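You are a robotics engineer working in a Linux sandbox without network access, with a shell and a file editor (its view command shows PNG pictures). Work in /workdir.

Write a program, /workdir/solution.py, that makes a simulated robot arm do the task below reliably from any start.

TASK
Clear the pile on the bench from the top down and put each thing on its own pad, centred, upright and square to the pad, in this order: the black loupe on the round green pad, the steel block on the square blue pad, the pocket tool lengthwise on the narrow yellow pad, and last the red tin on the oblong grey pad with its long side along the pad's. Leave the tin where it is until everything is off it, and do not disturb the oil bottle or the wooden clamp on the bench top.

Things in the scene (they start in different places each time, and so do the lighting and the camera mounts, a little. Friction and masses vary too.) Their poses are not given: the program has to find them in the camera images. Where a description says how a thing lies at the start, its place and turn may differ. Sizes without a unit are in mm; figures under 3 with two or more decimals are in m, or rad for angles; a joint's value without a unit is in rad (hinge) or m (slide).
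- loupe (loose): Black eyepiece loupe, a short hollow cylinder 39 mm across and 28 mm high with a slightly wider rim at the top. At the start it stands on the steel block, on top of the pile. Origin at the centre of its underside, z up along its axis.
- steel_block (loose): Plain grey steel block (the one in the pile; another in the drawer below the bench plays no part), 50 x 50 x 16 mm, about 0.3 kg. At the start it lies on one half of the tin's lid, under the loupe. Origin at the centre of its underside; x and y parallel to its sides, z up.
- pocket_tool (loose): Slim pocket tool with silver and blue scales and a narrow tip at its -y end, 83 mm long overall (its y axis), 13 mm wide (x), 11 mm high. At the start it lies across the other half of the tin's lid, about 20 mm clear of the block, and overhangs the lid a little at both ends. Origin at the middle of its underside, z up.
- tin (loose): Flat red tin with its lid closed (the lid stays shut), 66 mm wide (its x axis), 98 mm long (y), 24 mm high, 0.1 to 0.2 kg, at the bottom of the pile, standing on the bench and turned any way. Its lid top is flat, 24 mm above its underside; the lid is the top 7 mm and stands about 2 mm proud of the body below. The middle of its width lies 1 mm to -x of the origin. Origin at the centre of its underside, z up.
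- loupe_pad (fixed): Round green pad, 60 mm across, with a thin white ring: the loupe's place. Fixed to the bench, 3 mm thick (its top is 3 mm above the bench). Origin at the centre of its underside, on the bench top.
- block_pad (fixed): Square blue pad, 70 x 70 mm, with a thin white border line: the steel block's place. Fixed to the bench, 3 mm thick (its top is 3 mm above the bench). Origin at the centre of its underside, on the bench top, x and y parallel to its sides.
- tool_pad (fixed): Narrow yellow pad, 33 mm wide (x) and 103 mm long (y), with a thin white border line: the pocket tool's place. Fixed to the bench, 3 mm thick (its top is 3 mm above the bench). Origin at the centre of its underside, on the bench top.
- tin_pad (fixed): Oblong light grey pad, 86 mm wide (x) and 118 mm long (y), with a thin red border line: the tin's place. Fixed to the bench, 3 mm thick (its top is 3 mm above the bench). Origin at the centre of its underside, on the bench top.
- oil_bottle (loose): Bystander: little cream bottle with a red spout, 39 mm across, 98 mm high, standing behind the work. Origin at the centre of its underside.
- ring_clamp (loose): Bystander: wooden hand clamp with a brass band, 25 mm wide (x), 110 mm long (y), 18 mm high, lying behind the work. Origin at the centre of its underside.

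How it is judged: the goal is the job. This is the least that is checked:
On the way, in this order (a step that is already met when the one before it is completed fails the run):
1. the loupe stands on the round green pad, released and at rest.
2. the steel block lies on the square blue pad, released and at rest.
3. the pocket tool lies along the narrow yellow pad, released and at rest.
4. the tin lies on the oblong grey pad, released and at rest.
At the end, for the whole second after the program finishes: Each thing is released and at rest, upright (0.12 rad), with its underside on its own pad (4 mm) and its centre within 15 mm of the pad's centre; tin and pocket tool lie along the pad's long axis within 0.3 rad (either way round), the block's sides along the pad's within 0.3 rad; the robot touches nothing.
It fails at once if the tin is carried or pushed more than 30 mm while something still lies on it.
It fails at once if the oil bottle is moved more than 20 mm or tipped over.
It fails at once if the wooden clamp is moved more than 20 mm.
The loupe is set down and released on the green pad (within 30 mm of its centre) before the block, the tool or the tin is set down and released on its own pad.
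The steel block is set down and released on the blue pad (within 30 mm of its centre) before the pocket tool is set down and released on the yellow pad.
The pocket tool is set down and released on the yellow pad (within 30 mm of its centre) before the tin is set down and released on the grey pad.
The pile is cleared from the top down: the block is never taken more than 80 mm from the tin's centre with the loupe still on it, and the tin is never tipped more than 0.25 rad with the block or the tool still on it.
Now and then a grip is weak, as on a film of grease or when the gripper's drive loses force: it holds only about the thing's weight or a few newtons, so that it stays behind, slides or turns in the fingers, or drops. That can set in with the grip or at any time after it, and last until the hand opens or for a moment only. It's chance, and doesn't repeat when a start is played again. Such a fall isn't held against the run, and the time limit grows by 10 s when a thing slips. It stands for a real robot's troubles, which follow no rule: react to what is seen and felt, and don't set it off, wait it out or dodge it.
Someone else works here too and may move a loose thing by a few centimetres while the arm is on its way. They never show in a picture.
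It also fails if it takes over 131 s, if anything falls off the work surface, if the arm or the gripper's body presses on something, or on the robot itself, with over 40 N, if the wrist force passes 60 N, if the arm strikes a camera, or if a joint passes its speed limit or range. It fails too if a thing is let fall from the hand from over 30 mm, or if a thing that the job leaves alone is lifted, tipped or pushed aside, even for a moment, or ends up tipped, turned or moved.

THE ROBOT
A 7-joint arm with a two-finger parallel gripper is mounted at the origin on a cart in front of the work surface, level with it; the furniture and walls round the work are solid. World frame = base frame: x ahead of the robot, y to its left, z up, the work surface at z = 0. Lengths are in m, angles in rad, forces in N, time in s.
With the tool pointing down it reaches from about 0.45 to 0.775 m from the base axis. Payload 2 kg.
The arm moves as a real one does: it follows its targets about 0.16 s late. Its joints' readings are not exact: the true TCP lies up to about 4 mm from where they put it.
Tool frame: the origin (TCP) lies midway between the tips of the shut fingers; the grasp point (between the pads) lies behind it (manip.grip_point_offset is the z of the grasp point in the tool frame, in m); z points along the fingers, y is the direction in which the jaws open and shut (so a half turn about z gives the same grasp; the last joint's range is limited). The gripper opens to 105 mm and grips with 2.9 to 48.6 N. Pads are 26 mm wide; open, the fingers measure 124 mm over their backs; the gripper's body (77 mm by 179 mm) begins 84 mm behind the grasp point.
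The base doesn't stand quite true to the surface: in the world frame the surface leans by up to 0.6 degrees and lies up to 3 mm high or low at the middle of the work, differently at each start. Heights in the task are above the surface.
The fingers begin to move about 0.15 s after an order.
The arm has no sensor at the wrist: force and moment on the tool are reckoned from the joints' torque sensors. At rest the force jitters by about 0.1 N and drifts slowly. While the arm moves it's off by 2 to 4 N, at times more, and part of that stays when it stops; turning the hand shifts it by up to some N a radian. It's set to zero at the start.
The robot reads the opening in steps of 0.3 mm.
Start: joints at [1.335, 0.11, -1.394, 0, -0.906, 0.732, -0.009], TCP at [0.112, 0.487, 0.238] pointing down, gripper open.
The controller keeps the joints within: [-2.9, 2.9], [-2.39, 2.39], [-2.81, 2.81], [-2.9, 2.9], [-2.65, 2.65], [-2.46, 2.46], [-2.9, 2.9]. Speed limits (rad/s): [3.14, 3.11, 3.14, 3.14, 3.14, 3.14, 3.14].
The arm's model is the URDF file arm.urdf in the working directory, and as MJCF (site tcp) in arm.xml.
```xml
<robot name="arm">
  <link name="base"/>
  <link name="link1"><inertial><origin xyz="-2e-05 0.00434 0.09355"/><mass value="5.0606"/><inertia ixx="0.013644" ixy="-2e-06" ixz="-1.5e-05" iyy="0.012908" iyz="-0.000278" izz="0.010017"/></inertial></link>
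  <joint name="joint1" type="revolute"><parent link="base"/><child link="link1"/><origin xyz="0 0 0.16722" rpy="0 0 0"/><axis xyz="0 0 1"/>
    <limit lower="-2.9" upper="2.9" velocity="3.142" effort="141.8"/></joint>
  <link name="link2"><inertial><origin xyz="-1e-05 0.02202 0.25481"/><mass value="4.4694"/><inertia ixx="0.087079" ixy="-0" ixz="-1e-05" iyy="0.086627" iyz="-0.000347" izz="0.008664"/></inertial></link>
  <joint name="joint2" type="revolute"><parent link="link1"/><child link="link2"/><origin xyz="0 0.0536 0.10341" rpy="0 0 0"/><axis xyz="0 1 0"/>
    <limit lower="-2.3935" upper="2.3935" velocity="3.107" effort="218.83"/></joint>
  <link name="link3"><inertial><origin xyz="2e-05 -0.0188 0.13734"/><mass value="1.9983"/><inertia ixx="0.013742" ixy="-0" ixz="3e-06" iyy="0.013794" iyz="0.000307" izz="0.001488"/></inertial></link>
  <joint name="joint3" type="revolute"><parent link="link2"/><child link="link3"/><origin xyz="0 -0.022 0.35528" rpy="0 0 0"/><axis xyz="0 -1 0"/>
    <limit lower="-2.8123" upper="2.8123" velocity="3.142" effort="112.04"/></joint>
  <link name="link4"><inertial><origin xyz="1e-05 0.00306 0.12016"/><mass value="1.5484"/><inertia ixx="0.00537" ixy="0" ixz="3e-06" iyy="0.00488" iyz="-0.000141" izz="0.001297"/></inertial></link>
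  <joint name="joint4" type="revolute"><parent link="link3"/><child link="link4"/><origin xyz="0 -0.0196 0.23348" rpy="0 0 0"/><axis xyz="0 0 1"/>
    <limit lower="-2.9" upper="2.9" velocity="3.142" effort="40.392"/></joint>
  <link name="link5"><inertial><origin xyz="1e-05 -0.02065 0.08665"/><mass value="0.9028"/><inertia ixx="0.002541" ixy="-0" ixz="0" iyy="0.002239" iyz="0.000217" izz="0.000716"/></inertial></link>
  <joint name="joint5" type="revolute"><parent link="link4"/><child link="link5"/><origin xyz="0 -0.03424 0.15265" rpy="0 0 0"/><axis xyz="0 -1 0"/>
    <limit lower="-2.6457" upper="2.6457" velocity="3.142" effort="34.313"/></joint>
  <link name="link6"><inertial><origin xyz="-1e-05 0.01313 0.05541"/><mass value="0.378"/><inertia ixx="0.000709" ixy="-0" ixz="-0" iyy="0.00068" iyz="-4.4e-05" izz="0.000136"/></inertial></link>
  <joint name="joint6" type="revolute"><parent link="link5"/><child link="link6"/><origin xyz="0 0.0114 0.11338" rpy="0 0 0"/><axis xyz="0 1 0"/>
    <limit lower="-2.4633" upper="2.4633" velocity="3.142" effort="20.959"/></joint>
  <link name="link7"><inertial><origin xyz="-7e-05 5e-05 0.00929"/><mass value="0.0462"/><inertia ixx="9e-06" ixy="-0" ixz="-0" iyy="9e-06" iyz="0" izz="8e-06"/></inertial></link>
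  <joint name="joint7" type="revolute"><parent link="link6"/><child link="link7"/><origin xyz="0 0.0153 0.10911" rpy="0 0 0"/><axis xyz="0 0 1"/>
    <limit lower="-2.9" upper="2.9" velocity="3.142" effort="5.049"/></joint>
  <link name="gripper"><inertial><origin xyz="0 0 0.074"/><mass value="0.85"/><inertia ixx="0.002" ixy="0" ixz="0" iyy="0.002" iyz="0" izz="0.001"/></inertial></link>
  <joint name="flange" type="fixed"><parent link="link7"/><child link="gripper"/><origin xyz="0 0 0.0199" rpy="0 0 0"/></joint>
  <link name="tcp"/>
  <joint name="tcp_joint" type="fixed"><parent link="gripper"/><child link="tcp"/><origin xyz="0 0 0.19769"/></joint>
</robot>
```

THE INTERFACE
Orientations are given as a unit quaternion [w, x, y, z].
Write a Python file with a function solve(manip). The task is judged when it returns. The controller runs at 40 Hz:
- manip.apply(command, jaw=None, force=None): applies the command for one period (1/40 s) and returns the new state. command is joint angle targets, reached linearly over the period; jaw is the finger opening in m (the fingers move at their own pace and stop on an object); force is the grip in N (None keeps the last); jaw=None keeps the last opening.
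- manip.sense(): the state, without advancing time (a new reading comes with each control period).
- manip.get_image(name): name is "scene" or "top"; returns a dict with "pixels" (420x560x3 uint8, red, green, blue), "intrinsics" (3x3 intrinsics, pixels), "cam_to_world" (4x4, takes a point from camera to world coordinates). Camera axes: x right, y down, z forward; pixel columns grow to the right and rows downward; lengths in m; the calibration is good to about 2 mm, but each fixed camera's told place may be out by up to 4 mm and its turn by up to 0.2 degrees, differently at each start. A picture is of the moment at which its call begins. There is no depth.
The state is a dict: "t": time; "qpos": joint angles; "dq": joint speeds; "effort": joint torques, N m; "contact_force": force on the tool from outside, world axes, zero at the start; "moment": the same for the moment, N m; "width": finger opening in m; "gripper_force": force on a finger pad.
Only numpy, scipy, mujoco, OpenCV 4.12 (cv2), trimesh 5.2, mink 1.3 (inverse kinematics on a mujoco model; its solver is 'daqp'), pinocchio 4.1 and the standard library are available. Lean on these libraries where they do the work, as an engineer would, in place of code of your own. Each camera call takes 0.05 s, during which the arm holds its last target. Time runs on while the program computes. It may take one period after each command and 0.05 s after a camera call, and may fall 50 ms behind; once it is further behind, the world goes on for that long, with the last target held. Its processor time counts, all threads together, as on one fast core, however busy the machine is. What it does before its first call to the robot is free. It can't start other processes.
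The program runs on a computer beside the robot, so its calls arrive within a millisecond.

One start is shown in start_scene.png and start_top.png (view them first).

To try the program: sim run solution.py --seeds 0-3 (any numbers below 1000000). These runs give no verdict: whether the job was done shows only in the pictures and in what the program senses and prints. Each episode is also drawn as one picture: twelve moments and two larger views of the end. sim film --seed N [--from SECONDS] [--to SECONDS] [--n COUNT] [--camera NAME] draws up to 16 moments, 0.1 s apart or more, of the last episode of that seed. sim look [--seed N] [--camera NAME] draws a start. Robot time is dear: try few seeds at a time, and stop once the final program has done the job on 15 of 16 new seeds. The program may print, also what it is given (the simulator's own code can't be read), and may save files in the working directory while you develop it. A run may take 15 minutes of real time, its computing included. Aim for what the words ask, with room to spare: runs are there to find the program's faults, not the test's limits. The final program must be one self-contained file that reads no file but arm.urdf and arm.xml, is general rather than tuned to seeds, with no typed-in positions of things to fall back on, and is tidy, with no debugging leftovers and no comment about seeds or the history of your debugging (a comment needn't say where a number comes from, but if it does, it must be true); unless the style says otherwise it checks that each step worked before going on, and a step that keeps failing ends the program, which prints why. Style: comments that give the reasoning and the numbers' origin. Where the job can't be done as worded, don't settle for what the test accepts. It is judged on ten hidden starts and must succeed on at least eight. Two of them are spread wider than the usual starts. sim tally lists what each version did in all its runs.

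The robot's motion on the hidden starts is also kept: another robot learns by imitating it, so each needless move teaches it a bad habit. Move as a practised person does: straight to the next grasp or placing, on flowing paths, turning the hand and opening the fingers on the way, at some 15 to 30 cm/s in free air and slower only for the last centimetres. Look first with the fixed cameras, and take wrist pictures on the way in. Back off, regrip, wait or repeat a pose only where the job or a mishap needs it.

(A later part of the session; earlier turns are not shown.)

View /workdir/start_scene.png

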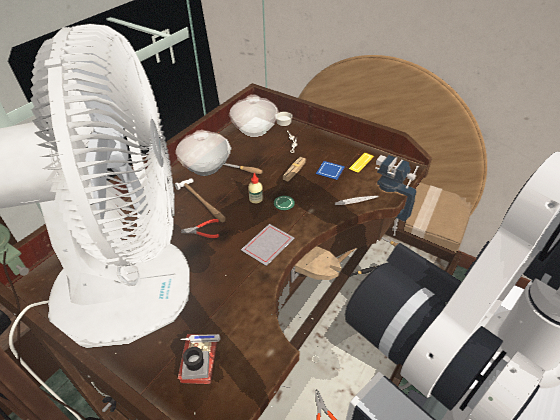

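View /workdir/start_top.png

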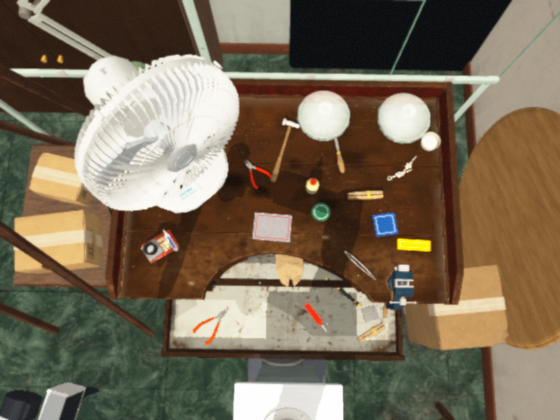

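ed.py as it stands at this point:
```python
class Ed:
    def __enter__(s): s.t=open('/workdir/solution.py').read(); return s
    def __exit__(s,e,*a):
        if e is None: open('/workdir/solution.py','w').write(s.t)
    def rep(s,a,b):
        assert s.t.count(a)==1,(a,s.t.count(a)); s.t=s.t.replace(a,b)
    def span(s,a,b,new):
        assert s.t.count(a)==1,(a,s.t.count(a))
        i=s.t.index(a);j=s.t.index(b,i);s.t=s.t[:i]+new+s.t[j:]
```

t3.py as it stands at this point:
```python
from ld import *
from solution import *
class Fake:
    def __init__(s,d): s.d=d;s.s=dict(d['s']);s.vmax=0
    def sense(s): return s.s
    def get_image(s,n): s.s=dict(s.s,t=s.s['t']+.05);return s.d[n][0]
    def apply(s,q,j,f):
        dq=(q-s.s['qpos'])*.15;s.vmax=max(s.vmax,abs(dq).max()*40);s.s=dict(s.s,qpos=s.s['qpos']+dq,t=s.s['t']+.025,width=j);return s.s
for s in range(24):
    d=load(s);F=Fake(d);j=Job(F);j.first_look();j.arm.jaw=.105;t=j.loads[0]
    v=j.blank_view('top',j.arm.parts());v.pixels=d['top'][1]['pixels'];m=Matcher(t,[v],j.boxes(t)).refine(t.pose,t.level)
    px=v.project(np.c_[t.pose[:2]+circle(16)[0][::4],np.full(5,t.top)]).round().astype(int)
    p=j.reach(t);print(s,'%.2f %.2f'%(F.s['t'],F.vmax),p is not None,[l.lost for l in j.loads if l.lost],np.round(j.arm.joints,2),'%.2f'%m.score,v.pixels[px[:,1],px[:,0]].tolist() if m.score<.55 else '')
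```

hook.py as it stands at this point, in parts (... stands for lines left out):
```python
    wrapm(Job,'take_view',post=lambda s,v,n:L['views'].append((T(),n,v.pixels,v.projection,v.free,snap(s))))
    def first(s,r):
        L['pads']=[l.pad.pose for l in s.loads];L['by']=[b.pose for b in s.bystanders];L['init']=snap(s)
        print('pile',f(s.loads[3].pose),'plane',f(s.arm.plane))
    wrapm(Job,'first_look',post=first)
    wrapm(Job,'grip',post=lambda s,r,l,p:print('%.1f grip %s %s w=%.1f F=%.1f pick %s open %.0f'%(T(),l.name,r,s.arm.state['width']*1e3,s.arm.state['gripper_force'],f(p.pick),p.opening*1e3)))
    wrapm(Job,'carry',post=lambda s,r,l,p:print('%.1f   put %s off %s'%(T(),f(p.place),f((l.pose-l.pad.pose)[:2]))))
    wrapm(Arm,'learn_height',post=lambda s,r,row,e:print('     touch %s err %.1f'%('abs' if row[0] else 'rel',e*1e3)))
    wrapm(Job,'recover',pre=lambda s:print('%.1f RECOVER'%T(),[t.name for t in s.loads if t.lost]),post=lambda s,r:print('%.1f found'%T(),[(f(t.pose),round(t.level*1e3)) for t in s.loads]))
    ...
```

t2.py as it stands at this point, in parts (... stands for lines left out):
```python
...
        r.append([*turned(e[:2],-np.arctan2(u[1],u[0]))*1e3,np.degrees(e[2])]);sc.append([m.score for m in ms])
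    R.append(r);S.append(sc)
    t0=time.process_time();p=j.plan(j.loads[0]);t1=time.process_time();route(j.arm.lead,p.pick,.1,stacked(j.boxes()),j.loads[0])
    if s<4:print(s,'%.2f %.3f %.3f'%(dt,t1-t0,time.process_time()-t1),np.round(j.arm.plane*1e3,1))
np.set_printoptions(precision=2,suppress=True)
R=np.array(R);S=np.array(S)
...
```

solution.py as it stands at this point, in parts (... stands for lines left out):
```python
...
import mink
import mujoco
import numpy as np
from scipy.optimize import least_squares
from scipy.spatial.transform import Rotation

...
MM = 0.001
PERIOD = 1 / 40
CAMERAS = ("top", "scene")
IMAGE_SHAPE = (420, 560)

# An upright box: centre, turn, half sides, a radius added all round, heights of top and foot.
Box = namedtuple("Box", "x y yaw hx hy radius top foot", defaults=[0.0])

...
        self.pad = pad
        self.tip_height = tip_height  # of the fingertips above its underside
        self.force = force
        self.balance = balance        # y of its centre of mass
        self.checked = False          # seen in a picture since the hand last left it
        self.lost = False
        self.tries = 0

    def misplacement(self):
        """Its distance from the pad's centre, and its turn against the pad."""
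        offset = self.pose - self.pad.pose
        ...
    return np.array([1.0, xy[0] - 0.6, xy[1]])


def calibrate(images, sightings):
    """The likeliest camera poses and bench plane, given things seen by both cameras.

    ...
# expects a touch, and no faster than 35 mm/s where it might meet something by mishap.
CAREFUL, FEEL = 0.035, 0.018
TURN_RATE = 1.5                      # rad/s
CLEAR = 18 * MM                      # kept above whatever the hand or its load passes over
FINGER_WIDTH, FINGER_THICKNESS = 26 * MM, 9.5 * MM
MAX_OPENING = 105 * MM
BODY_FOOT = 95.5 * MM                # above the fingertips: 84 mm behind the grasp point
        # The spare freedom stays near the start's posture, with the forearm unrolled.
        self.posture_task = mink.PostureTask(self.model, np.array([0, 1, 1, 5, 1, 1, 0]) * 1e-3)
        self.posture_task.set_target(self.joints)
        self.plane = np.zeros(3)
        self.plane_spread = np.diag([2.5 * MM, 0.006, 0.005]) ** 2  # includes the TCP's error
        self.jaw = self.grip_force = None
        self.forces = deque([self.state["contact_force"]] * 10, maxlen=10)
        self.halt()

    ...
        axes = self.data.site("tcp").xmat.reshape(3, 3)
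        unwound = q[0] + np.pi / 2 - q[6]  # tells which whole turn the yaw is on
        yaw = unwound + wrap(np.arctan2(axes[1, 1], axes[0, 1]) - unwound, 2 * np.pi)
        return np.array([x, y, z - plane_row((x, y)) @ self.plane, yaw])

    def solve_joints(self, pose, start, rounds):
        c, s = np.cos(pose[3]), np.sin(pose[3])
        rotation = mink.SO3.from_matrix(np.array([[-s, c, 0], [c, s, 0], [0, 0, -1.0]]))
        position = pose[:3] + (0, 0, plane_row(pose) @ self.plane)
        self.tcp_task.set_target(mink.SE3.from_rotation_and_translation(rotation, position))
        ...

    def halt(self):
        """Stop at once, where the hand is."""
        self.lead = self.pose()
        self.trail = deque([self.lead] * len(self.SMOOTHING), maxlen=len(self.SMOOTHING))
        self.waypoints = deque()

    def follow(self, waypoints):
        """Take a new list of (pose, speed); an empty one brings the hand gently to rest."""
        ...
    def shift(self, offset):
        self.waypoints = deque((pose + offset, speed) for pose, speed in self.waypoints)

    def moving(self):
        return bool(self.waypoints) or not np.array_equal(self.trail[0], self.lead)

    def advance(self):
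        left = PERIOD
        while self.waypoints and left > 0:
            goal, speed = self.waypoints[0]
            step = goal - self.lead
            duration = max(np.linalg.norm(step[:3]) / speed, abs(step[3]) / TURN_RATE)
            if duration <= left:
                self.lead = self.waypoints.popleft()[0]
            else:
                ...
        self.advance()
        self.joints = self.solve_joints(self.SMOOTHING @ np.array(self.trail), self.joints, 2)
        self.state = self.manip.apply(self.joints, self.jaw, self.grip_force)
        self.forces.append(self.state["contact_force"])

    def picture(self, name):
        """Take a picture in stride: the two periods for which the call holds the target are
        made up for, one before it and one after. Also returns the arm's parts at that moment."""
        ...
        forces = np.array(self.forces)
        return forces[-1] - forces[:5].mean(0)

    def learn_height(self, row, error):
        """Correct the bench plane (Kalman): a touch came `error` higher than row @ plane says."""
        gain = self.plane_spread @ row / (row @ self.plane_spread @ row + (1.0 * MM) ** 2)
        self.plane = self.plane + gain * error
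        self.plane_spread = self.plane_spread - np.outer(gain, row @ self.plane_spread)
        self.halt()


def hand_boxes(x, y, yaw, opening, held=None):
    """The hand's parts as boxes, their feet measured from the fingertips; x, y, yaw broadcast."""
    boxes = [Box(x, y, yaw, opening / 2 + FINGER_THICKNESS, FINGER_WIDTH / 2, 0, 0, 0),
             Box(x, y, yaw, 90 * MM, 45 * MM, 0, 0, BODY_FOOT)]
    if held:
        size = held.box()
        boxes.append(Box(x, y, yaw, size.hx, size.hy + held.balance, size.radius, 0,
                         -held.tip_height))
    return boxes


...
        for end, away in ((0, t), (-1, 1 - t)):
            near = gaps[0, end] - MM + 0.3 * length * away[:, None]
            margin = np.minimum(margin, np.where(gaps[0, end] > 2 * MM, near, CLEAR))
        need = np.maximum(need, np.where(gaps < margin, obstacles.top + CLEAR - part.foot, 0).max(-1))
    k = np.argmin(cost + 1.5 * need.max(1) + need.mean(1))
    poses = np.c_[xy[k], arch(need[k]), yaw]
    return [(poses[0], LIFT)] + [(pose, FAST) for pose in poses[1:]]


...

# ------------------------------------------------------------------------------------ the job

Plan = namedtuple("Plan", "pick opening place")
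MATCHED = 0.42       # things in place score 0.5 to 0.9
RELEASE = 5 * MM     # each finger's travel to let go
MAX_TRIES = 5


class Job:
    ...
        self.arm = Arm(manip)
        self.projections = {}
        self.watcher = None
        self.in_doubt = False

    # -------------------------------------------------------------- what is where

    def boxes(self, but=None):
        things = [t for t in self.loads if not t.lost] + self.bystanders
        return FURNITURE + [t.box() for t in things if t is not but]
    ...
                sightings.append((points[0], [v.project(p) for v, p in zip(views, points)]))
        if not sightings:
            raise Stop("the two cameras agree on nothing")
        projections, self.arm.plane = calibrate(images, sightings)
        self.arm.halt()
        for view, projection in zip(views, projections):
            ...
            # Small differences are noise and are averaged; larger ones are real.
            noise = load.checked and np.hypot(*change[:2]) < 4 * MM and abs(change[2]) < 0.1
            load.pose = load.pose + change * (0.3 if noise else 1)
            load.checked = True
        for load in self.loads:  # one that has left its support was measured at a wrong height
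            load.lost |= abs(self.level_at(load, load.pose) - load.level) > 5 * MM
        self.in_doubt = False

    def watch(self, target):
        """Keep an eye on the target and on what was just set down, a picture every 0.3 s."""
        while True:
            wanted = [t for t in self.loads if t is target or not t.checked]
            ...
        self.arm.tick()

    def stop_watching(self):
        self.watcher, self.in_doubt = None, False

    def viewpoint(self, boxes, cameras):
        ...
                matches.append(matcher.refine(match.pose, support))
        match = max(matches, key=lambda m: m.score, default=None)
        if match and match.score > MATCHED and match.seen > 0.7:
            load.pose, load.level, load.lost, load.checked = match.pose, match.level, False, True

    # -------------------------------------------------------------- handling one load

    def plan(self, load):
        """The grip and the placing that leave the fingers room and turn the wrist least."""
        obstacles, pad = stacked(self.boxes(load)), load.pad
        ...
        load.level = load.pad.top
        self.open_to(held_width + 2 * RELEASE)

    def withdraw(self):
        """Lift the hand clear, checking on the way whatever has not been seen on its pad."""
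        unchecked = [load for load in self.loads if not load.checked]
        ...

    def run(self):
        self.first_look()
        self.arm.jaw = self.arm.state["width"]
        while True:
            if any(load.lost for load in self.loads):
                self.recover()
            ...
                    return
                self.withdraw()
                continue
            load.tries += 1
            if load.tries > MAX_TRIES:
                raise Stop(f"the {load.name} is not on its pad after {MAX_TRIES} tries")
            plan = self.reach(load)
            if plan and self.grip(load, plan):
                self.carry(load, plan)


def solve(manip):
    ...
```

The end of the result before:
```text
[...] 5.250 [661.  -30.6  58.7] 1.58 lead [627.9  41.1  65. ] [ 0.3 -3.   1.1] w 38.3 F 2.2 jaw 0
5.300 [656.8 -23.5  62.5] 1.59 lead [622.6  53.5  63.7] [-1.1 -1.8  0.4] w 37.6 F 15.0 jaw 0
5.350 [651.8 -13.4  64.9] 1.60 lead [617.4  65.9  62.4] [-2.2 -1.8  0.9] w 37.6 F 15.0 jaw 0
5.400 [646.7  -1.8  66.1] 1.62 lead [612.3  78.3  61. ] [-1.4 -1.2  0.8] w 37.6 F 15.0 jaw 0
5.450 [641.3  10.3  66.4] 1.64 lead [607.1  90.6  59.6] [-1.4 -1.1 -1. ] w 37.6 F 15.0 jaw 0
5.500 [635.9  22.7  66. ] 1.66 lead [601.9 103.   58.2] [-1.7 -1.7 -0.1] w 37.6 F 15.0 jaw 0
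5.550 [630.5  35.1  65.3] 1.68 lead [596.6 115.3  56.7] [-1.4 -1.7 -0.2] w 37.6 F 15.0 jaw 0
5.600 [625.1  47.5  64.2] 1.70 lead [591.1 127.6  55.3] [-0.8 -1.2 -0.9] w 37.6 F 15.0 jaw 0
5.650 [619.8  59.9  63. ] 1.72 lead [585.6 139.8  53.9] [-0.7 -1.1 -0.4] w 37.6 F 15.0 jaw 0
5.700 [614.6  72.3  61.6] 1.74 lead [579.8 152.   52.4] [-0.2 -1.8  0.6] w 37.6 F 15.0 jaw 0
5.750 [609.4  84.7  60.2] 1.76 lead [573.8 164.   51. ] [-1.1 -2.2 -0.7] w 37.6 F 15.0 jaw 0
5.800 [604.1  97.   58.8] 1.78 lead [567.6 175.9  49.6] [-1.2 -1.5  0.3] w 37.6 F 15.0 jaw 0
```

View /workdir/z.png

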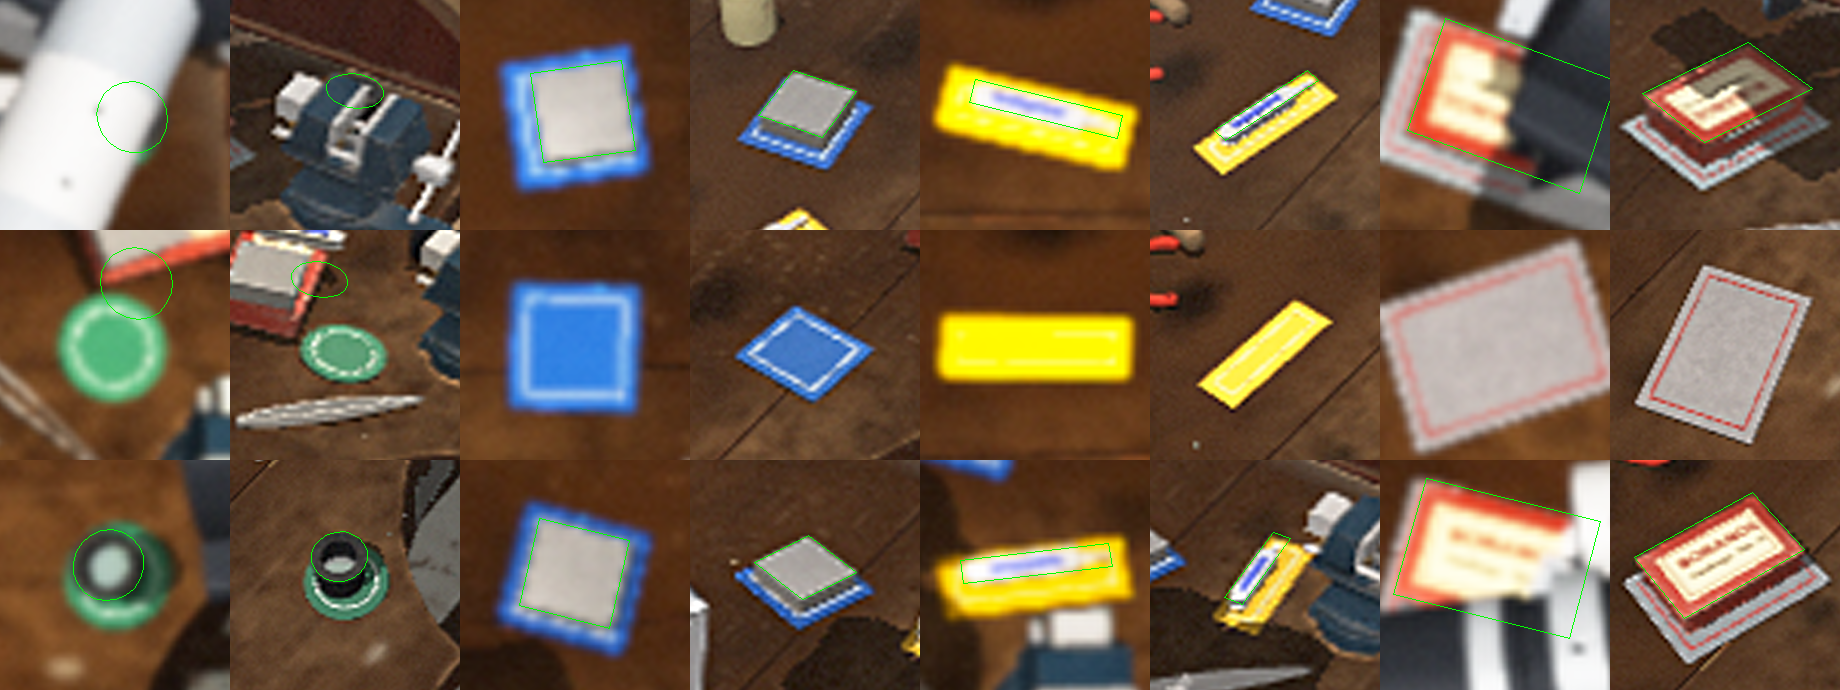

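```bash
cd /workdir; sim film --seed 1 --from 6.2 --to 9.5 --n 12
```

View /workdir/pics/film_31_1.png

```text
picture: /workdir/pics/part_0_1.png
```

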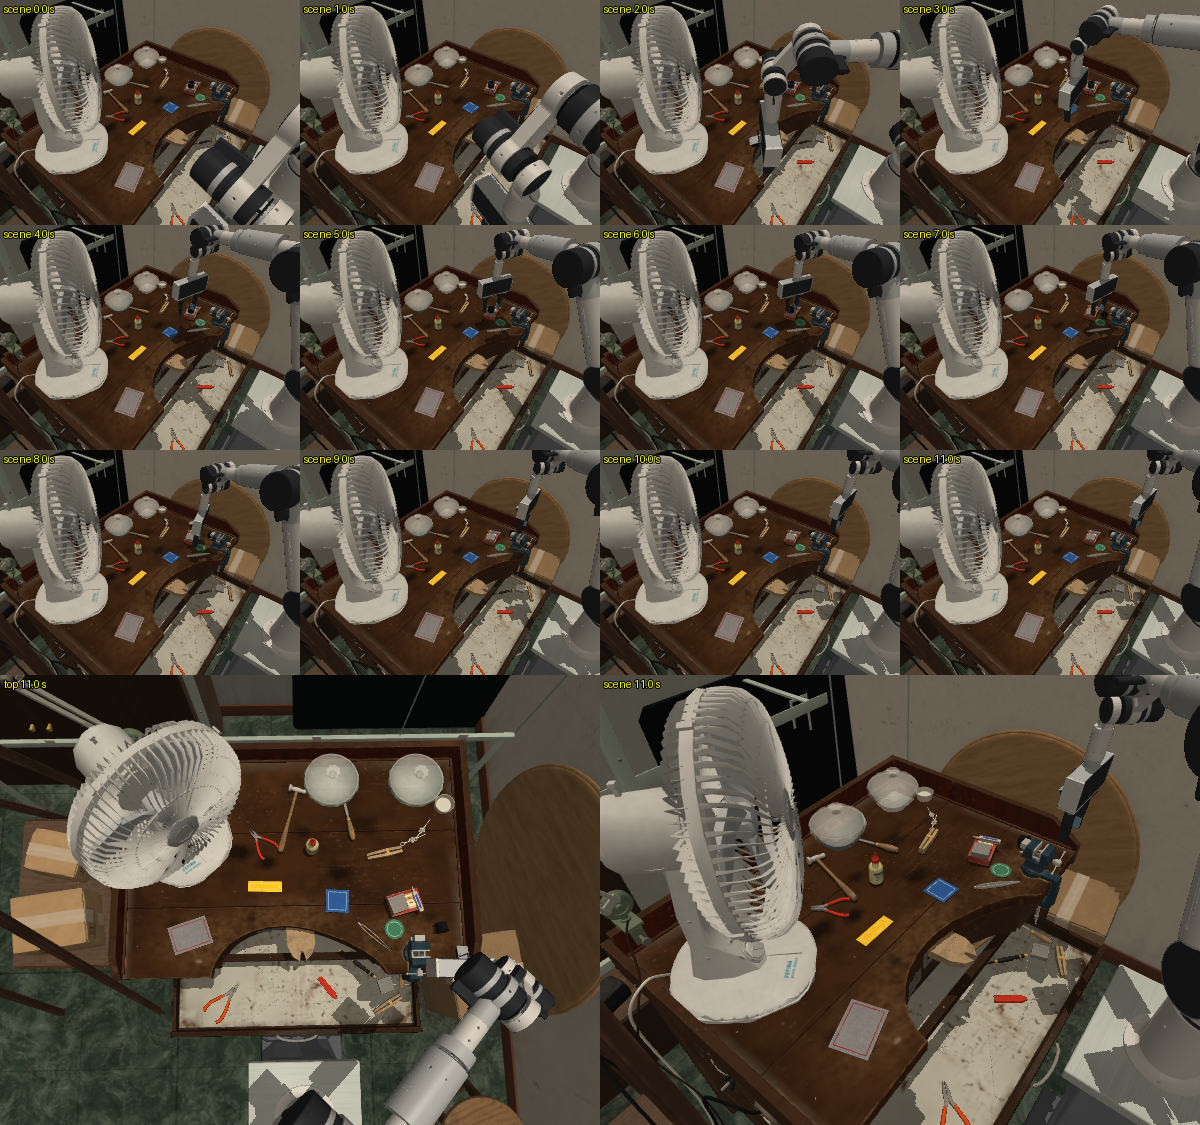

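```bash
cd /workdir; python - <<'E'
from ed import Ed
with Ed() as e:
    # --- estimator
    e.rep('''def calibrate(images''','''def offset_rows(xy):
    """A hand at xy shows these rows times (x, y offset, their change along y) away from there."""
    return np.c_[np.eye(2), np.eye(2) * xy[1]]


class Estimate:
    """Some constants, learnt as the job goes (Kalman) from measurements linear in them."""

    def __init__(self, spreads, noise):
        self.value = np.zeros(len(spreads))
        self.covariance = np.diag(spreads) ** 2
        self.noise = noise

    def learn(self, rows, error):
        """A measurement came out `error` larger than rows @ value."""
        rows = np.atleast_2d(rows)
        expected = rows @ self.covariance @ rows.T + self.noise ** 2 * np.eye(len(rows))
        gain = self.covariance @ rows.T @ np.linalg.inv(expected)
        self.value = self.value + gain @ np.atleast_1d(error)
        self.covariance = self.covariance - gain @ rows @ self.covariance


def calibrate(images''')
    e.rep('''        self.plane = np.zeros(3)
        self.plane_spread = np.diag([2.5 * MM, 0.006, 0.005]) ** 2  # includes the TCP's error
''','''        self.plane = Estimate([2.5 * MM, 0.006, 0.005], MM)  # takes in the TCP's error of height
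''')
    e.t=e.t.replace('@ self.plane','@ self.plane.value').replace('self.arm.plane = calibrate','self.arm.plane.value = calibrate')
    e.span('    def learn_height','def hand_boxes','''    def learn_height(self, row, error):
        """A touch came `error` higher than the plane says: correct it, and stay put."""
        self.plane.learn(row, error)
        self.halt()

    def jump_to(self, pose):
        """Order a small step without smoothing."""
        self.lead = pose
        self.trail.extend([pose] * len(self.trail))


''')
    e.rep('''        self.lead = self.pose()
        self.trail = deque([self.lead] * len(self.SMOOTHING), maxlen=len(self.SMOOTHING))
        self.waypoints = deque()
''','''        self.jump_to(self.pose())
        self.waypoints = deque()
''')
    e.rep('''        self.jaw = self.grip_force = None
''','''        self.jaw, self.grip_force = MAX_OPENING, None
        self.trail = deque(maxlen=len(self.SMOOTHING))
        self.waiting = False  # the lead point stays where it is
''')
    e.rep('''        while self.waypoints and left > 0:''','''        while self.waypoints and left > 0 and not self.waiting:''')
    e.rep('''            duration = max(np.linalg.norm(step[:3]) / speed, abs(step[3]) / TURN_RATE)
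''','''            duration = max(np.linalg.norm(step[:3]) / speed, abs(step[2]) / LIFT,
                           abs(step[3]) / TURN_RATE)
''')
    e.rep('''    def moving(self):
        return bool(self.waypoints) or not np.array_equal(self.trail[0], self.lead)
''','''    def moving(self, early=0):
        """Whether the command is still under way; `early` calls it done so many periods sooner."""
        return bool(self.waypoints) or not np.array_equal(self.trail[early], self.lead)
''')
    e.rep('''        size = held.box()
        boxes.append(Box(x, y, yaw, size.hx, size.hy + held.balance, size.radius, 0,
                         -held.tip_height))
''','''        # A load may slide down unnoticed until only its top edge is held.
        size = held.box()
        boxes.append(Box(x, y, yaw, size.hx, size.hy + held.balance, size.radius, 0, -held.height))
''')
    e.rep('''CLEAR = 18 * MM                      # kept above whatever the hand or its load passes over
''','''CLEAR = 18 * MM                      # kept between the hand and whatever it passes
LOAD_CLEAR = 10 * MM                 # kept under a load that has slid as low as it can
''')
    e.rep('''        need = np.maximum(need, np.where(gaps < margin, obstacles.top + CLEAR - part.foot, 0).max(-1))
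''','''        over = obstacles.top - part.foot + (LOAD_CLEAR if part.foot < 0 else CLEAR)
        need = np.maximum(need, np.where(gaps < margin, over, 0).max(-1))
    need = maximum_filter1d(need, 5, axis=1)  # smoothing cuts corners by some 25 mm: two points
''')
    e.rep('''    return [(poses[0], LIFT)] + [(pose, FAST) for pose in poses[1:]]''','''    # Easing off over the last 6 cm lets the lagging arm come in above the goal, not aslant.
    speeds = np.interp(length * (1 - t), (0, 0.06), (SINK, FAST))
    return list(zip(poses, speeds))''')
    e.rep('from scipy.optimize','from scipy.ndimage import maximum_filter1d\nfrom scipy.optimize')
    e.rep('''        self.in_doubt = False

    # ---''','''        self.in_doubt = False
        # Where the cameras show the hand, less where its joints put it: a few millimetres.
        self.offset = Estimate([3 * MM, 3 * MM, 0.005, 0.005], 1.5 * MM)

    # ---''')
    e.rep('''        self.lost = False
''','''        self.offset_rows = None       # how the place it was left at depends on the hand's offset
        self.lost = False
''')
    e.rep('''            load.checked = True
        for load''','''            if load.offset_rows is not None and np.hypot(*change[:2]) < 12 * MM:
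                self.offset.learn(load.offset_rows, change[:2])
            load.checked, load.offset_rows = True, None
        for load''')
    e.rep('''            load.pose, load.level, load.lost, load.checked = match.pose, match.level, False, True
''','''            load.pose, load.level = match.pose, match.level
            load.lost, load.checked, load.offset_rows = False, True, None
''')
    e.rep('''Plan = namedtuple("Plan", "pick opening place")''','''# The hand's pose and opening for the grip; then the load's place and the hand's yaw there.
Plan = namedtuple("Plan", "pick opening spot place_yaw")''')
    e.span('    def plan(self','    def withdraw','''    def hand_offset(self, xy):
        return offset_rows(xy) @ self.offset.value

    def plan(self, load):
        """The grip and the placing that leave the fingers room and turn the wrist least."""
        obstacles, pad = stacked(self.boxes(load)), load.pad
        xy = load.pose[:2] + turned(np.array([0, load.balance]), load.pose[2])
        z = load.level + load.tip_height
        pick_yaws = hand_yaws(xy, load.pose[2], load.symmetry)
        spare = np.array([16, 12, 9, 6]) * MM  # beside each finger
        openings = np.minimum(load.width + 2 * spare, MAX_OPENING)
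        room = clearance(hand_boxes(*xy, pick_yaws[:, None, None], openings[:, None]), z, obstacles)
        pick_costs = crowding(room) + crowding(spare)

        # Beside the vice the load may have to sit a few millimetres off the pad's centre.
        nudges = np.vstack([[0, 0], circle(3, 6)[0]])
        spots = pad.pose[:2] + nudges
        place_yaws = hand_yaws(pad.pose, pad.pose[2], load.symmetry)
        parts = hand_boxes(spots[:, :1], spots[:, 1:], place_yaws[:, None, None],
                           load.width + 2 * RELEASE, load)
        room = clearance(parts, pad.top + load.height, obstacles)
        place_costs = crowding(room + 2 * MM) + np.hypot(*nudges.T) / (6 * MM)

        now = wrist_angle(self.arm.lead, self.arm.lead[3])
        first, second = wrist_angle(xy, pick_yaws)[:, None], wrist_angle(pad.pose, place_yaws)
        cost = (abs(first - now) + 1.1 * abs(second - first) + 0.1 * abs(second)
                + pick_costs.min(1)[:, None] + place_costs.min(1))
        i, j = np.unravel_index(cost.argmin(), cost.shape)
        return Plan(np.r_[xy - self.hand_offset(xy), z, pick_yaws[i]],
                    openings[pick_costs[i].argmin()], spots[place_costs[j].argmin()], place_yaws[j])

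    def careful_below(self, height, parts, load):
        """Where a descent turns careful: at the given height, or above a close neighbour."""
        obstacles = stacked(self.boxes(load))
        for part in parts:
            close = obstacles.top[gap(part, obstacles) < 8 * MM]
            height = max(height, close.max(initial=0) - part.foot + 5 * MM)
        return height

    def next_load(self):
        return next((load for load in self.loads if not load.placed()), None)

    def aim(self, load):
        """Set off for the load. Returns the plan and the number of waypoints in the descent."""
        arm, plan = self.arm, self.plan(load)
        x, y, z, yaw = plan.pick
        path = route(arm.lead, plan.pick, max(plan.opening, arm.state["width"]),
                     stacked(self.boxes()))
        careful = self.careful_below(load.top + 6 * MM, hand_boxes(x, y, yaw, plan.opening), load)
        last = [(z + 6 * MM, CAREFUL), (z - 12 * MM, FEEL)] if load.thin else [(z, CAREFUL)]
        down = descent(path[-1][0][2], plan.pick, [(careful, SINK)] + last)
        arm.follow(path + down)
        return plan, len(down)

    def reach(self, load):
        """Bring the open fingers round the load, watching it on the way. None if that fails."""
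        arm = self.arm
        self.watcher = self.watch(load)
        (plan, stages), aimed = self.aim(load), load.pose
        while arm.moving(early=7):  # the fingers are slow to start, so they get their order early
            change = load.pose - aimed
            if np.hypot(*change[:2]) > 6 * MM or abs(change[2]) > 0.15:
                print(f"the {load.name} has moved by {np.hypot(*change[:2]) / MM:.0f} mm")
                plan, stages = self.aim(load)
            elif change.any():
                offset = np.insert(change, 2, 0)
                arm.shift(offset)
                plan = plan._replace(pick=plan.pick + offset)
            aimed = load.pose

            x, y, z, yaw = arm.pose()
            landing = len(arm.waypoints) <= stages
            fingers = hand_boxes(x, y, yaw, plan.opening)[:1]
            if landing or clearance(fingers, z - 4 * MM, stacked(self.boxes())) > 5 * MM:
                arm.jaw = plan.opening
            if landing and z < load.top + 15 * MM and not self.in_doubt:
                self.stop_watching()
            arm.waiting = landing and self.in_doubt
            self.tick()
            if landing and z < load.top + 12 * MM and arm.push()[2] > 4.5:
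                return plan if self.fingers_landed(load) else None
            if self.bumped():
                load.lost = True
            if any(t.lost for t in self.loads) or self.next_load() is not load:
                return None
        return plan

    def bumped(self):
        """Stop if the hand has run into something; in free air the push stays under 7 N."""
        if np.linalg.norm(self.arm.push()) < 11:
            return False
        print("the hand has met something in its way")
        self.arm.halt()
        return True

    def fingers_landed(self, load):
        """The fingertips have met something. True if it is what the load lies on."""
        arm = self.arm
        self.stop_watching()
        arm.halt()
        error = arm.lead[2] - load.level
        if error > 9 * MM:
            print(f"the fingers have met something above the {load.name}")
            load.lost = True
            return False
        arm.learn_height(plane_row(arm.lead), error)
        # Ease off, or the closing fingers would drag the support along. The joints stick, so
        # the order to rise has to lead by some millimetres until the force lets go.
        touched, free = arm.lead, arm.forces[0][2]
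        arm.jump_to(touched + (0, 0, 8 * MM, 0))
        for count in range(20):
            self.tick()
            if count > 3 and arm.state["contact_force"][2] < free + 5:
                break
        arm.jump_to(touched + (0, 0, 1.5 * MM, 0))
        return True

    def grip(self, load, plan):
        """Close the fingers; True if they hold something of the load's width."""
        arm = self.arm
        arm.jaw, arm.grip_force = 0.0, load.force
        start = arm.state["width"]
        widths = deque([np.inf] * 3, maxlen=3)
        for _ in range(60):
            self.tick()
            widths.append(arm.state["width"])
            if widths[-1] < start - 2 * MM and widths[0] - widths[-1] < 0.5 * MM:
                break
        excess = arm.state["width"] - load.width
        if abs(excess) < 5 * MM:
            return True
        print(f"the fingers shut to {arm.state['width'] / MM:.0f} mm, not on the {load.name}")
        self.open_to(max(plan.opening, arm.state["width"] + 2 * RELEASE))
        if load.level > 5 * MM and abs(arm.state["width"] - self.loads[-1].width) < 4 * MM:
            arm.learn_height(plane_row(arm.lead), load.tip_height)  # low enough to catch the tin
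        load.lost = True
        return False

    def open_to(self, opening):
        arm = self.arm
        arm.jaw = min(opening, MAX_OPENING)
        for _ in range(40):
            self.tick()
            if arm.state["width"] > arm.jaw - 6 * MM:
                return
        raise Stop("the fingers do not open")

    def carry(self, load, plan):
        """Take the gripped load to its pad, lower it until it touches, and let go.

        Returns False if the grip goes weak before the load is off its place, with the fingers
        open round it again.
        """
        arm, pad = self.arm, load.pad
        gripped, picked, held_width = arm.lead, arm.pose(), arm.state["width"]
        # The jaws have centred the load between them; along the pads it lies as it did.
        along = turned(np.array([0, 1.0]), picked[3])
        turning = turned(np.eye(2), plan.place_yaw - picked[3]).T @ np.outer(along, along)
        in_hand = turning @ (load.pose[:2] - picked[:2] - self.hand_offset(picked))
        z = pad.top + load.tip_height
        place = np.r_[plan.spot - in_hand - self.hand_offset(plan.spot), z, plan.place_yaw]
        slid = pad.top + load.height  # the hand's height if the load lands having slid all it can
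        careful = self.careful_below(slid + 5 * MM,
                                     hand_boxes(*place[[0, 1, 3]], load.width, load), load)

        def set_off(lift):
            path = route(arm.lead + (0, 0, lift, 0), np.r_[place[:2], slid + lift, place[3]],
                         load.width, stacked(self.boxes(load)), load)
            # The last stage goes on until the fingertips would be on the pad, even if it is low.
            stages = [(careful, SINK), (z + 7 * MM, CAREFUL), (pad.top - 10 * MM, FEEL)]
            arm.follow(path + descent(path[-1][0][2], place, stages))

        set_off(LOAD_CLEAR)
        load.checked, bumps = False, 0
        while True:
            self.tick()
            here = arm.pose()
            if arm.state["width"] < held_width - 5 * MM:
                print(f"the {load.name} has slipped out of the fingers")
                arm.follow([])
                load.pose, load.lost = np.r_[here[:2], load.pose[2]], True
                return True
            weak = arm.state["gripper_force"] < 0.4 * load.force
            if weak and np.linalg.norm(arm.lead[:2] - picked[:2]) < 0.04 and here[2] < picked[2] + MM \\
                    and np.hypot(*(here - picked)[:2]) < 3 * MM:
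                print(f"the grip on the {load.name} is weak")
                arm.halt()
                arm.jump_to(gripped)
                self.open_to(held_width + 2 * RELEASE)
                return False
            over_pad = np.hypot(*(here - place)[:2]) < 6 * MM and here[2] < slid + 10 * MM
            if over_pad and arm.push()[2] > 5.5:
                break
            if not over_pad and here[2] > picked[2] - 1 and len(arm.forces) and self.bumped():
                bumps += 1
                if bumps > 2:
                    raise Stop(f"the way to the {pad.name} is blocked")
                set_off(25 * MM)
                arm.forces.extend([arm.state["contact_force"]] * len(arm.forces))
            if not arm.moving():
                raise Stop(f"the {load.name} does not meet the {pad.name}")
        arm.halt()
        error = (here[2] - pad.top) - (picked[2] - load.level)
        if abs(error) < 6 * MM:  # more than that is a load that has slid, not the bench's lean
            arm.learn_height(plane_row(here) - plane_row(picked), error)
        load.pose = np.r_[here[:2] + self.hand_offset(here) + in_hand,
                          load.pose[2] + here[3] - picked[3]]
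        load.level = pad.top
        load.offset_rows = offset_rows(here) - turning @ offset_rows(picked)
        self.open_to(held_width + 2 * RELEASE)
        return True

''')
    e.rep('''            if not over_pad and here[2] > picked[2] - 1 and len(arm.forces) and self.bumped():''','''            if not over_pad and self.bumped():''')
    e.rep('''                arm.forces.extend([arm.state["contact_force"]] * len(arm.forces))
''','')
    e.rep('''        """Stop if the hand has run into something; in free air the push stays under 7 N."""
        if np.linalg.norm(self.arm.push()) < 11:
            return False
''','''        """Stop if the hand has run into something; in free air the push stays under 7 N."""
        travel = self.arm.trail[-1][:3] - self.arm.trail[0][:3]
        if self.arm.push() @ travel >= -11 * np.linalg.norm(travel) or self.arm.travelled < 20:
            return False
''')
    e.rep('''        self.jump_to(self.pose())
''','''        self.travelled = 0  # periods since the last stop
        self.jump_to(self.pose())
''')
    e.rep('''        self.forces.append(self.state["contact_force"])
''','''        self.forces.append(self.state["contact_force"])
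        self.travelled += 1
''')
    e.rep('''        self.balance = balance ''','''        self.thin = tip_height < 5 * MM  # too thin to grip without first feeling what it lies on
        self.balance = balance ''')
    e.rep('''        self.watcher, self.in_doubt = None, False''','''        self.watcher, self.in_doubt, self.arm.waiting = None, False, False''')
    e.rep('''        self.arm.jaw = self.arm.state["width"]
''','')
    e.rep('''            load.tries += 1
            if load.tries > MAX_TRIES:
                raise Stop(f"the {load.name} is not on its pad after {MAX_TRIES} tries")
            plan = self.reach(load)
            if plan and self.grip(load, plan):
                self.carry(load, plan)
''','''            load.count_try()
            plan = self.reach(load)
            self.stop_watching()
            while plan and self.grip(load, plan) and not self.carry(load, plan):
                load.count_try()
''')
    e.rep('''    def misplacement(self):''','''    def count_try(self):
        self.tries += 1
        if self.tries > MAX_TRIES:
            raise Stop(f"the {self.name} is not on the {self.pad.name} after {MAX_TRIES} tries")

    def misplacement(self):''')
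    e.rep('MAX_TRIES = 5\n','')
    e.rep('IMAGE_SHAPE = (420, 560)\n','IMAGE_SHAPE = (420, 560)\nMAX_TRIES = 6  # for each thing\n')
E
sed -i "s/f(s.arm.plane)/f(s.arm.plane.value)/; s/put %s off %s'%(T(),f(p.place),f((l.pose-l.pad.pose)\[:2\]))/put %s nudge %s b %s'%(T(),f(s.arm.lead),f(p.spot-l.pad.pose[:2]),f(s.offset.value))/" hook.py
sed -i 's/j.arm.plane\*/j.arm.plane.value*/' t2.py; python t3.py | cut -c1-30 | paste - - - -; cat solution.py hook.py > dev.py; time sim run dev.py --seeds 1,3,4,5,14
```

```text
seed 1: stopped at 0.43 s: the program stopped with an error, or used up its computing time (0.43 s, 0.23 s of it while the program computed)
  peaks (forces smoothed over 0.04 s; joint_speed as a share of its limit): {'wrist_N': 0.01, 'joint_speed': 0.0}
  printed:
    Traceback (most recent call last):
      File "/workdir/dev.py", line 1236, in solve
        try: _solve(manip)
             ~~~~~~^^^^^^^
      File "/workdir/dev.py", line 1193, in solve
        job.run()
        ~~~~~~~^^
      File "/workdir/dev.py", line 1184, in run
        plan = self.reach(load)
      File "/workdir/dev.py", line 1025, in reach
        self.tick()
        ~~~~~~~~~^^
      File "/workdir/dev.py", line 879, in tick
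        while self.watcher and time.process_time() < until and next(self.watcher) != "idle":
                                                               ~~~~^^^^^^^^^^^^^^
      File "/workdir/dev.py", line 872, in watch
        yield from self.track(self.take_view(name))
                              ~~~~~~~~~~~~~~^^^^^^
      File "/workdir/dev.py", line 1211, in w
        r=o(s,*a,**k)
      File "/workdir/dev.py", line 778, in take_view
        image, parts = self.arm.picture(name)
                       ~~~~~~~~~~~~~~~~^^^^^^
      File "/workdir/dev.py", line 620, in picture
        self.tick()
        ~~~~~~~~~^^
      File "/workdir/dev.py", line 1211, in w
        r=o(s,*a,**k)
      File "/workdir/dev.py", line 611, in tick
        self.joints = self.solve_joints(self.SMOOTHING @ np.array(self.trail), self.joints, 2)
                                        ~~~~~~~~~~~~~~~^~~~~~~~~~~~~~~~~~~~~~
    ValueError: matmul: Input operand 1 has a mismatch in its core dimension 0, with gufunc signature (n?,k),(k,m?)->(n?,m?) (size 2 is different from 14)
    pile [ 603. -308.  240.] plane [ 0. -3.  4.]
    log 494648 t=0.0 views 0
seed 3: stopped at 0.33 s: the program stopped with an error, or used up its computing time (0.33 s, 0.13 s of it while the program computed)
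  peaks (forces smoothed over 0.04 s; joint_speed as a share of its limit): {'wrist_N': 0.02, 'joint_speed': 0.0}
  printed:
    Traceback (most recent call last):
      File "/workdir/dev.py", line 1236, in solve
        try: _solve(manip)
             ~~~~~~^^^^^^^
      File "/workdir/dev.py", line 1193, in solve
        job.run()
        ~~~~~~~^^
      File "/workdir/dev.py", line 1184, in run
        plan = self.reach(load)
      File "/workdir/dev.py", line 1025, in reach
        self.tick()
        ~~~~~~~~~^^
      File "/workdir/dev.py", line 879, in tick
        while self.watcher and time.process_time() < until and next(self.watcher) != "idle":
                                                               ~~~~^^^^^^^^^^^^^^
      File "/workdir/dev.py", line 872, in watch
        yield from self.track(self.take_view(name))
                              ~~~~~~~~~~~~~~^^^^^^
      File "/workdir/dev.py", line 1211, in w
        r=o(s,*a,**k)
      File "/workdir/dev.py", line 778, in take_view
        image, parts = self.arm.picture(name)
                       ~~~~~~~~~~~~~~~~^^^^^^
      File "/workdir/dev.py", line 620, in picture
        self.tick()
        ~~~~~~~~~^^
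      File "/workdir/dev.py", line 1211, in w
        r=o(s,*a,**k)
      File "/workdir/dev.py", line 611, in tick
        self.joints = self.solve_joints(self.SMOOTHING @ np.array(self.trail), self.joints, 2)
                                        ~~~~~~~~~~~~~~~^~~~~~~~~~~~~~~~~~~~~~
    ValueError: matmul: Input operand 1 has a mismatch in its core dimension 0, with gufunc signature (n?,k),(k,m?)->(n?,m?) (size 2 is different from 14)
    pile [ 597. -337.  259.] plane [-0.  1. -2.]
    log 3d072b t=0.0 views 0
seed 4: stopped at 0.54 s: the program stopped with an error, or used up its computing time (0.54 s, 0.34 s of it while the program computed)
  peaks (forces smoothed over 0.04 s; joint_speed as a share of its limit): {'wrist_N': 0.01, 'joint_speed': 0.0}
  printed:
    Traceback (most recent call last):
      File "/workdir/dev.py", line 1236, in solve
        try: _solve(manip)
             ~~~~~~^^^^^^^
      File "/workdir/dev.py", line 1193, in solve
        job.run()
        ~~~~~~~^^
      File "/workdir/dev.py", line 1184, in run
        plan = self.reach(load)
      File "/workdir/dev.py", line 1025, in reach
        self.tick()
        ~~~~~~~~~^^
      File "/workdir/dev.py", line 879, in tick
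        while self.watcher and time.process_time() < until and next(self.watcher) != "idle":
                                                               ~~~~^^^^^^^^^^^^^^
      File "/workdir/dev.py", line 872, in watch
        yield from self.track(self.take_view(name))
                              ~~~~~~~~~~~~~~^^^^^^
      File "/workdir/dev.py", line 1211, in w
        r=o(s,*a,**k)
      File "/workdir/dev.py", line 778, in take_view
        image, parts = self.arm.picture(name)
                       ~~~~~~~~~~~~~~~~^^^^^^
      File "/workdir/dev.py", line 620, in picture
        self.tick()
        ~~~~~~~~~^^
      File "/workdir/dev.py", line 1211, in w
        r=o(s,*a,**k)
      File "/workdir/dev.py", line 611, in tick
        self.joints = self.solve_joints(self.SMOOTHING @ np.array(self.trail), self.joints, 2)
                                        ~~~~~~~~~~~~~~~^~~~~~~~~~~~~~~~~~~~~~
    ValueError: matmul: Input operand 1 has a mismatch in its core dimension 0, with gufunc signature (n?,k),(k,m?)->(n?,m?) (size 2 is different from 14)
    pile [ 671. -131. 3067.] plane [ 0. -0. -2.]
    log 5771a9 t=0.0 views 0
seed 5: stopped at 0.36 s: the program stopped with an error, or used up its computing time (0.36 s, 0.16 s of it while the program computed)
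  peaks (forces smoothed over 0.04 s; joint_speed as a share of its limit): {'wrist_N': 0.01, 'joint_speed': 0.0}
  printed:
    Traceback (most recent call last):
      File "/workdir/dev.py", line 1236, in solve
        try: _solve(manip)
             ~~~~~~^^^^^^^
      File "/workdir/dev.py", line 1193, in solve
        job.run()
        ~~~~~~~^^
      File "/workdir/dev.py", line 1184, in run
        plan = self.reach(load)
      File "/workdir/dev.py", line 1025, in reach
        self.tick()
        ~~~~~~~~~^^
      File "/workdir/dev.py", line 879, in tick
        while self.watcher and time.process_time() < until and next(self.watcher) != "idle":
                                                               ~~~~^^^^^^^^^^^^^^
      File "/workdir/dev.py", line 872, in watch
        yield from self.track(self.take_view(name))
                              ~~~~~~~~~~~~~~^^^^^^
      File "/workdir/dev.py", line 1211, in w
        r=o(s,*a,**k)
      File "/workdir/dev.py", line 778, in take_view
        image, parts = self.arm.picture(name)
                       ~~~~~~~~~~~~~~~~^^^^^^
      File "/workdir/dev.py", line 620, in picture
        self.tick()
        ~~~~~~~~~^^
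      File "/workdir/dev.py", line 1211, in w
        r=o(s,*a,**k)
      File "/workdir/dev.py", line 611, in tick
        self.joints = self.solve_joints(self.SMOOTHING @ np.array(self.trail), self.joints, 2)
                                        ~~~~~~~~~~~~~~~^~~~~~~~~~~~~~~~~~~~~~
    ValueError: matmul: Input operand 1 has a mismatch in its core dimension 0, with gufunc signature (n?,k),(k,m?)->(n?,m?) (size 2 is different from 14)
    pile [ 587.  223. 1425.] plane [ 0. -0.  2.]
    log b36cde t=0.0 views 0
seed 14: stopped at 0.47 s: the program stopped with an error, or used up its computing time (0.47 s, 0.28 s of it while the program computed)
  peaks (forces smoothed over 0.04 s; joint_speed as a share of its limit): {'wrist_N': 0.02, 'joint_speed': 0.0}
  printed:
    Traceback (most recent call last):
      File "/workdir/dev.py", line 1236, in solve
        try: _solve(manip)
             ~~~~~~^^^^^^^
      File "/workdir/dev.py", line 1193, in solve
        job.run()
        ~~~~~~~^^
      File "/workdir/dev.py", line 1184, in run
        plan = self.reach(load)
      File "/workdir/dev.py", line 1025, in reach
        self.tick()
        ~~~~~~~~~^^
      File "/workdir/dev.py", line 879, in tick
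        while self.watcher and time.process_time() < until and next(self.watcher) != "idle":
                                                               ~~~~^^^^^^^^^^^^^^
      File "/workdir/dev.py", line 872, in watch
        yield from self.track(self.take_view(name))
                              ~~~~~~~~~~~~~~^^^^^^
      File "/workdir/dev.py", line 1211, in w
        r=o(s,*a,**k)
      File "/workdir/dev.py", line 778, in take_view
        image, parts = self.arm.picture(name)
                       ~~~~~~~~~~~~~~~~^^^^^^
      File "/workdir/dev.py", line 620, in picture
        self.tick()
        ~~~~~~~~~^^
      File "/workdir/dev.py", line 1211, in w
        r=o(s,*a,**k)
      File "/workdir/dev.py", line 611, in tick
        self.joints = self.solve_joints(self.SMOOTHING @ np.array(self.trail), self.joints, 2)
                                        ~~~~~~~~~~~~~~~^~~~~~~~~~~~~~~~~~~~~~
    ValueError: matmul: Input operand 1 has a mismatch in its core dimension 0, with gufunc signature (n?,k),(k,m?)->(n?,m?) (size 2 is different from 14)
    pile [567. 292.  38.] plane [0. 0. 0.]
    log 2fc144 t=0.0 views 0
5 run
Traceback (most recent call last):
  File "/workdir/t3.py", line 13, in <module>
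    p=j.reach(t);print(s,'%.2f %.2f'%(F.s['t'],F.vmax),p is not None,[l.lost for l in j.loads if l.lost],np.round(j.arm.joints,2),'%.2f'%m.score,v.pixels[px[:,1],px[:,0]].tolist() if m.score<.55 else '')
  File "/workdir/solution.py", line 1025, in reach
    self.tick()
    ~~~~~~~~~^^
  File "/workdir/solution.py", line 879, in tick
    while self.watcher and time.process_time() < until and next(self.watcher) != "idle":
                                                           ~~~~^^^^^^^^^^^^^^
  File "/workdir/solution.py", line 872, in watch
    yield from self.track(self.take_view(name))
                          ~~~~~~~~~~~~~~^^^^^^
  File "/workdir/solution.py", line 778, in take_view
    image, parts = self.arm.picture(name)
                   ~~~~~~~~~~~~~~~~^^^^^^
  File "/workdir/solution.py", line 620, in picture
    self.tick()
    ~~~~~~~~~^^
  File "/workdir/solution.py", line 611, in tick
    self.joints = self.solve_joints(self.SMOOTHING @ np.array(self.trail), self.joints, 2)
                                    ~~~~~~~~~~~~~~~^~~~~~~~~~~~~~~~~~~~~~
ValueError: matmul: Input operand 1 has a mismatch in its core dimension 0, with gufunc signature (n?,k),(k,m?)->(n?,m?) (size 2 is different from 14)

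real	0m8.859s
user	0m0.048s
sys	0m0.007s
```

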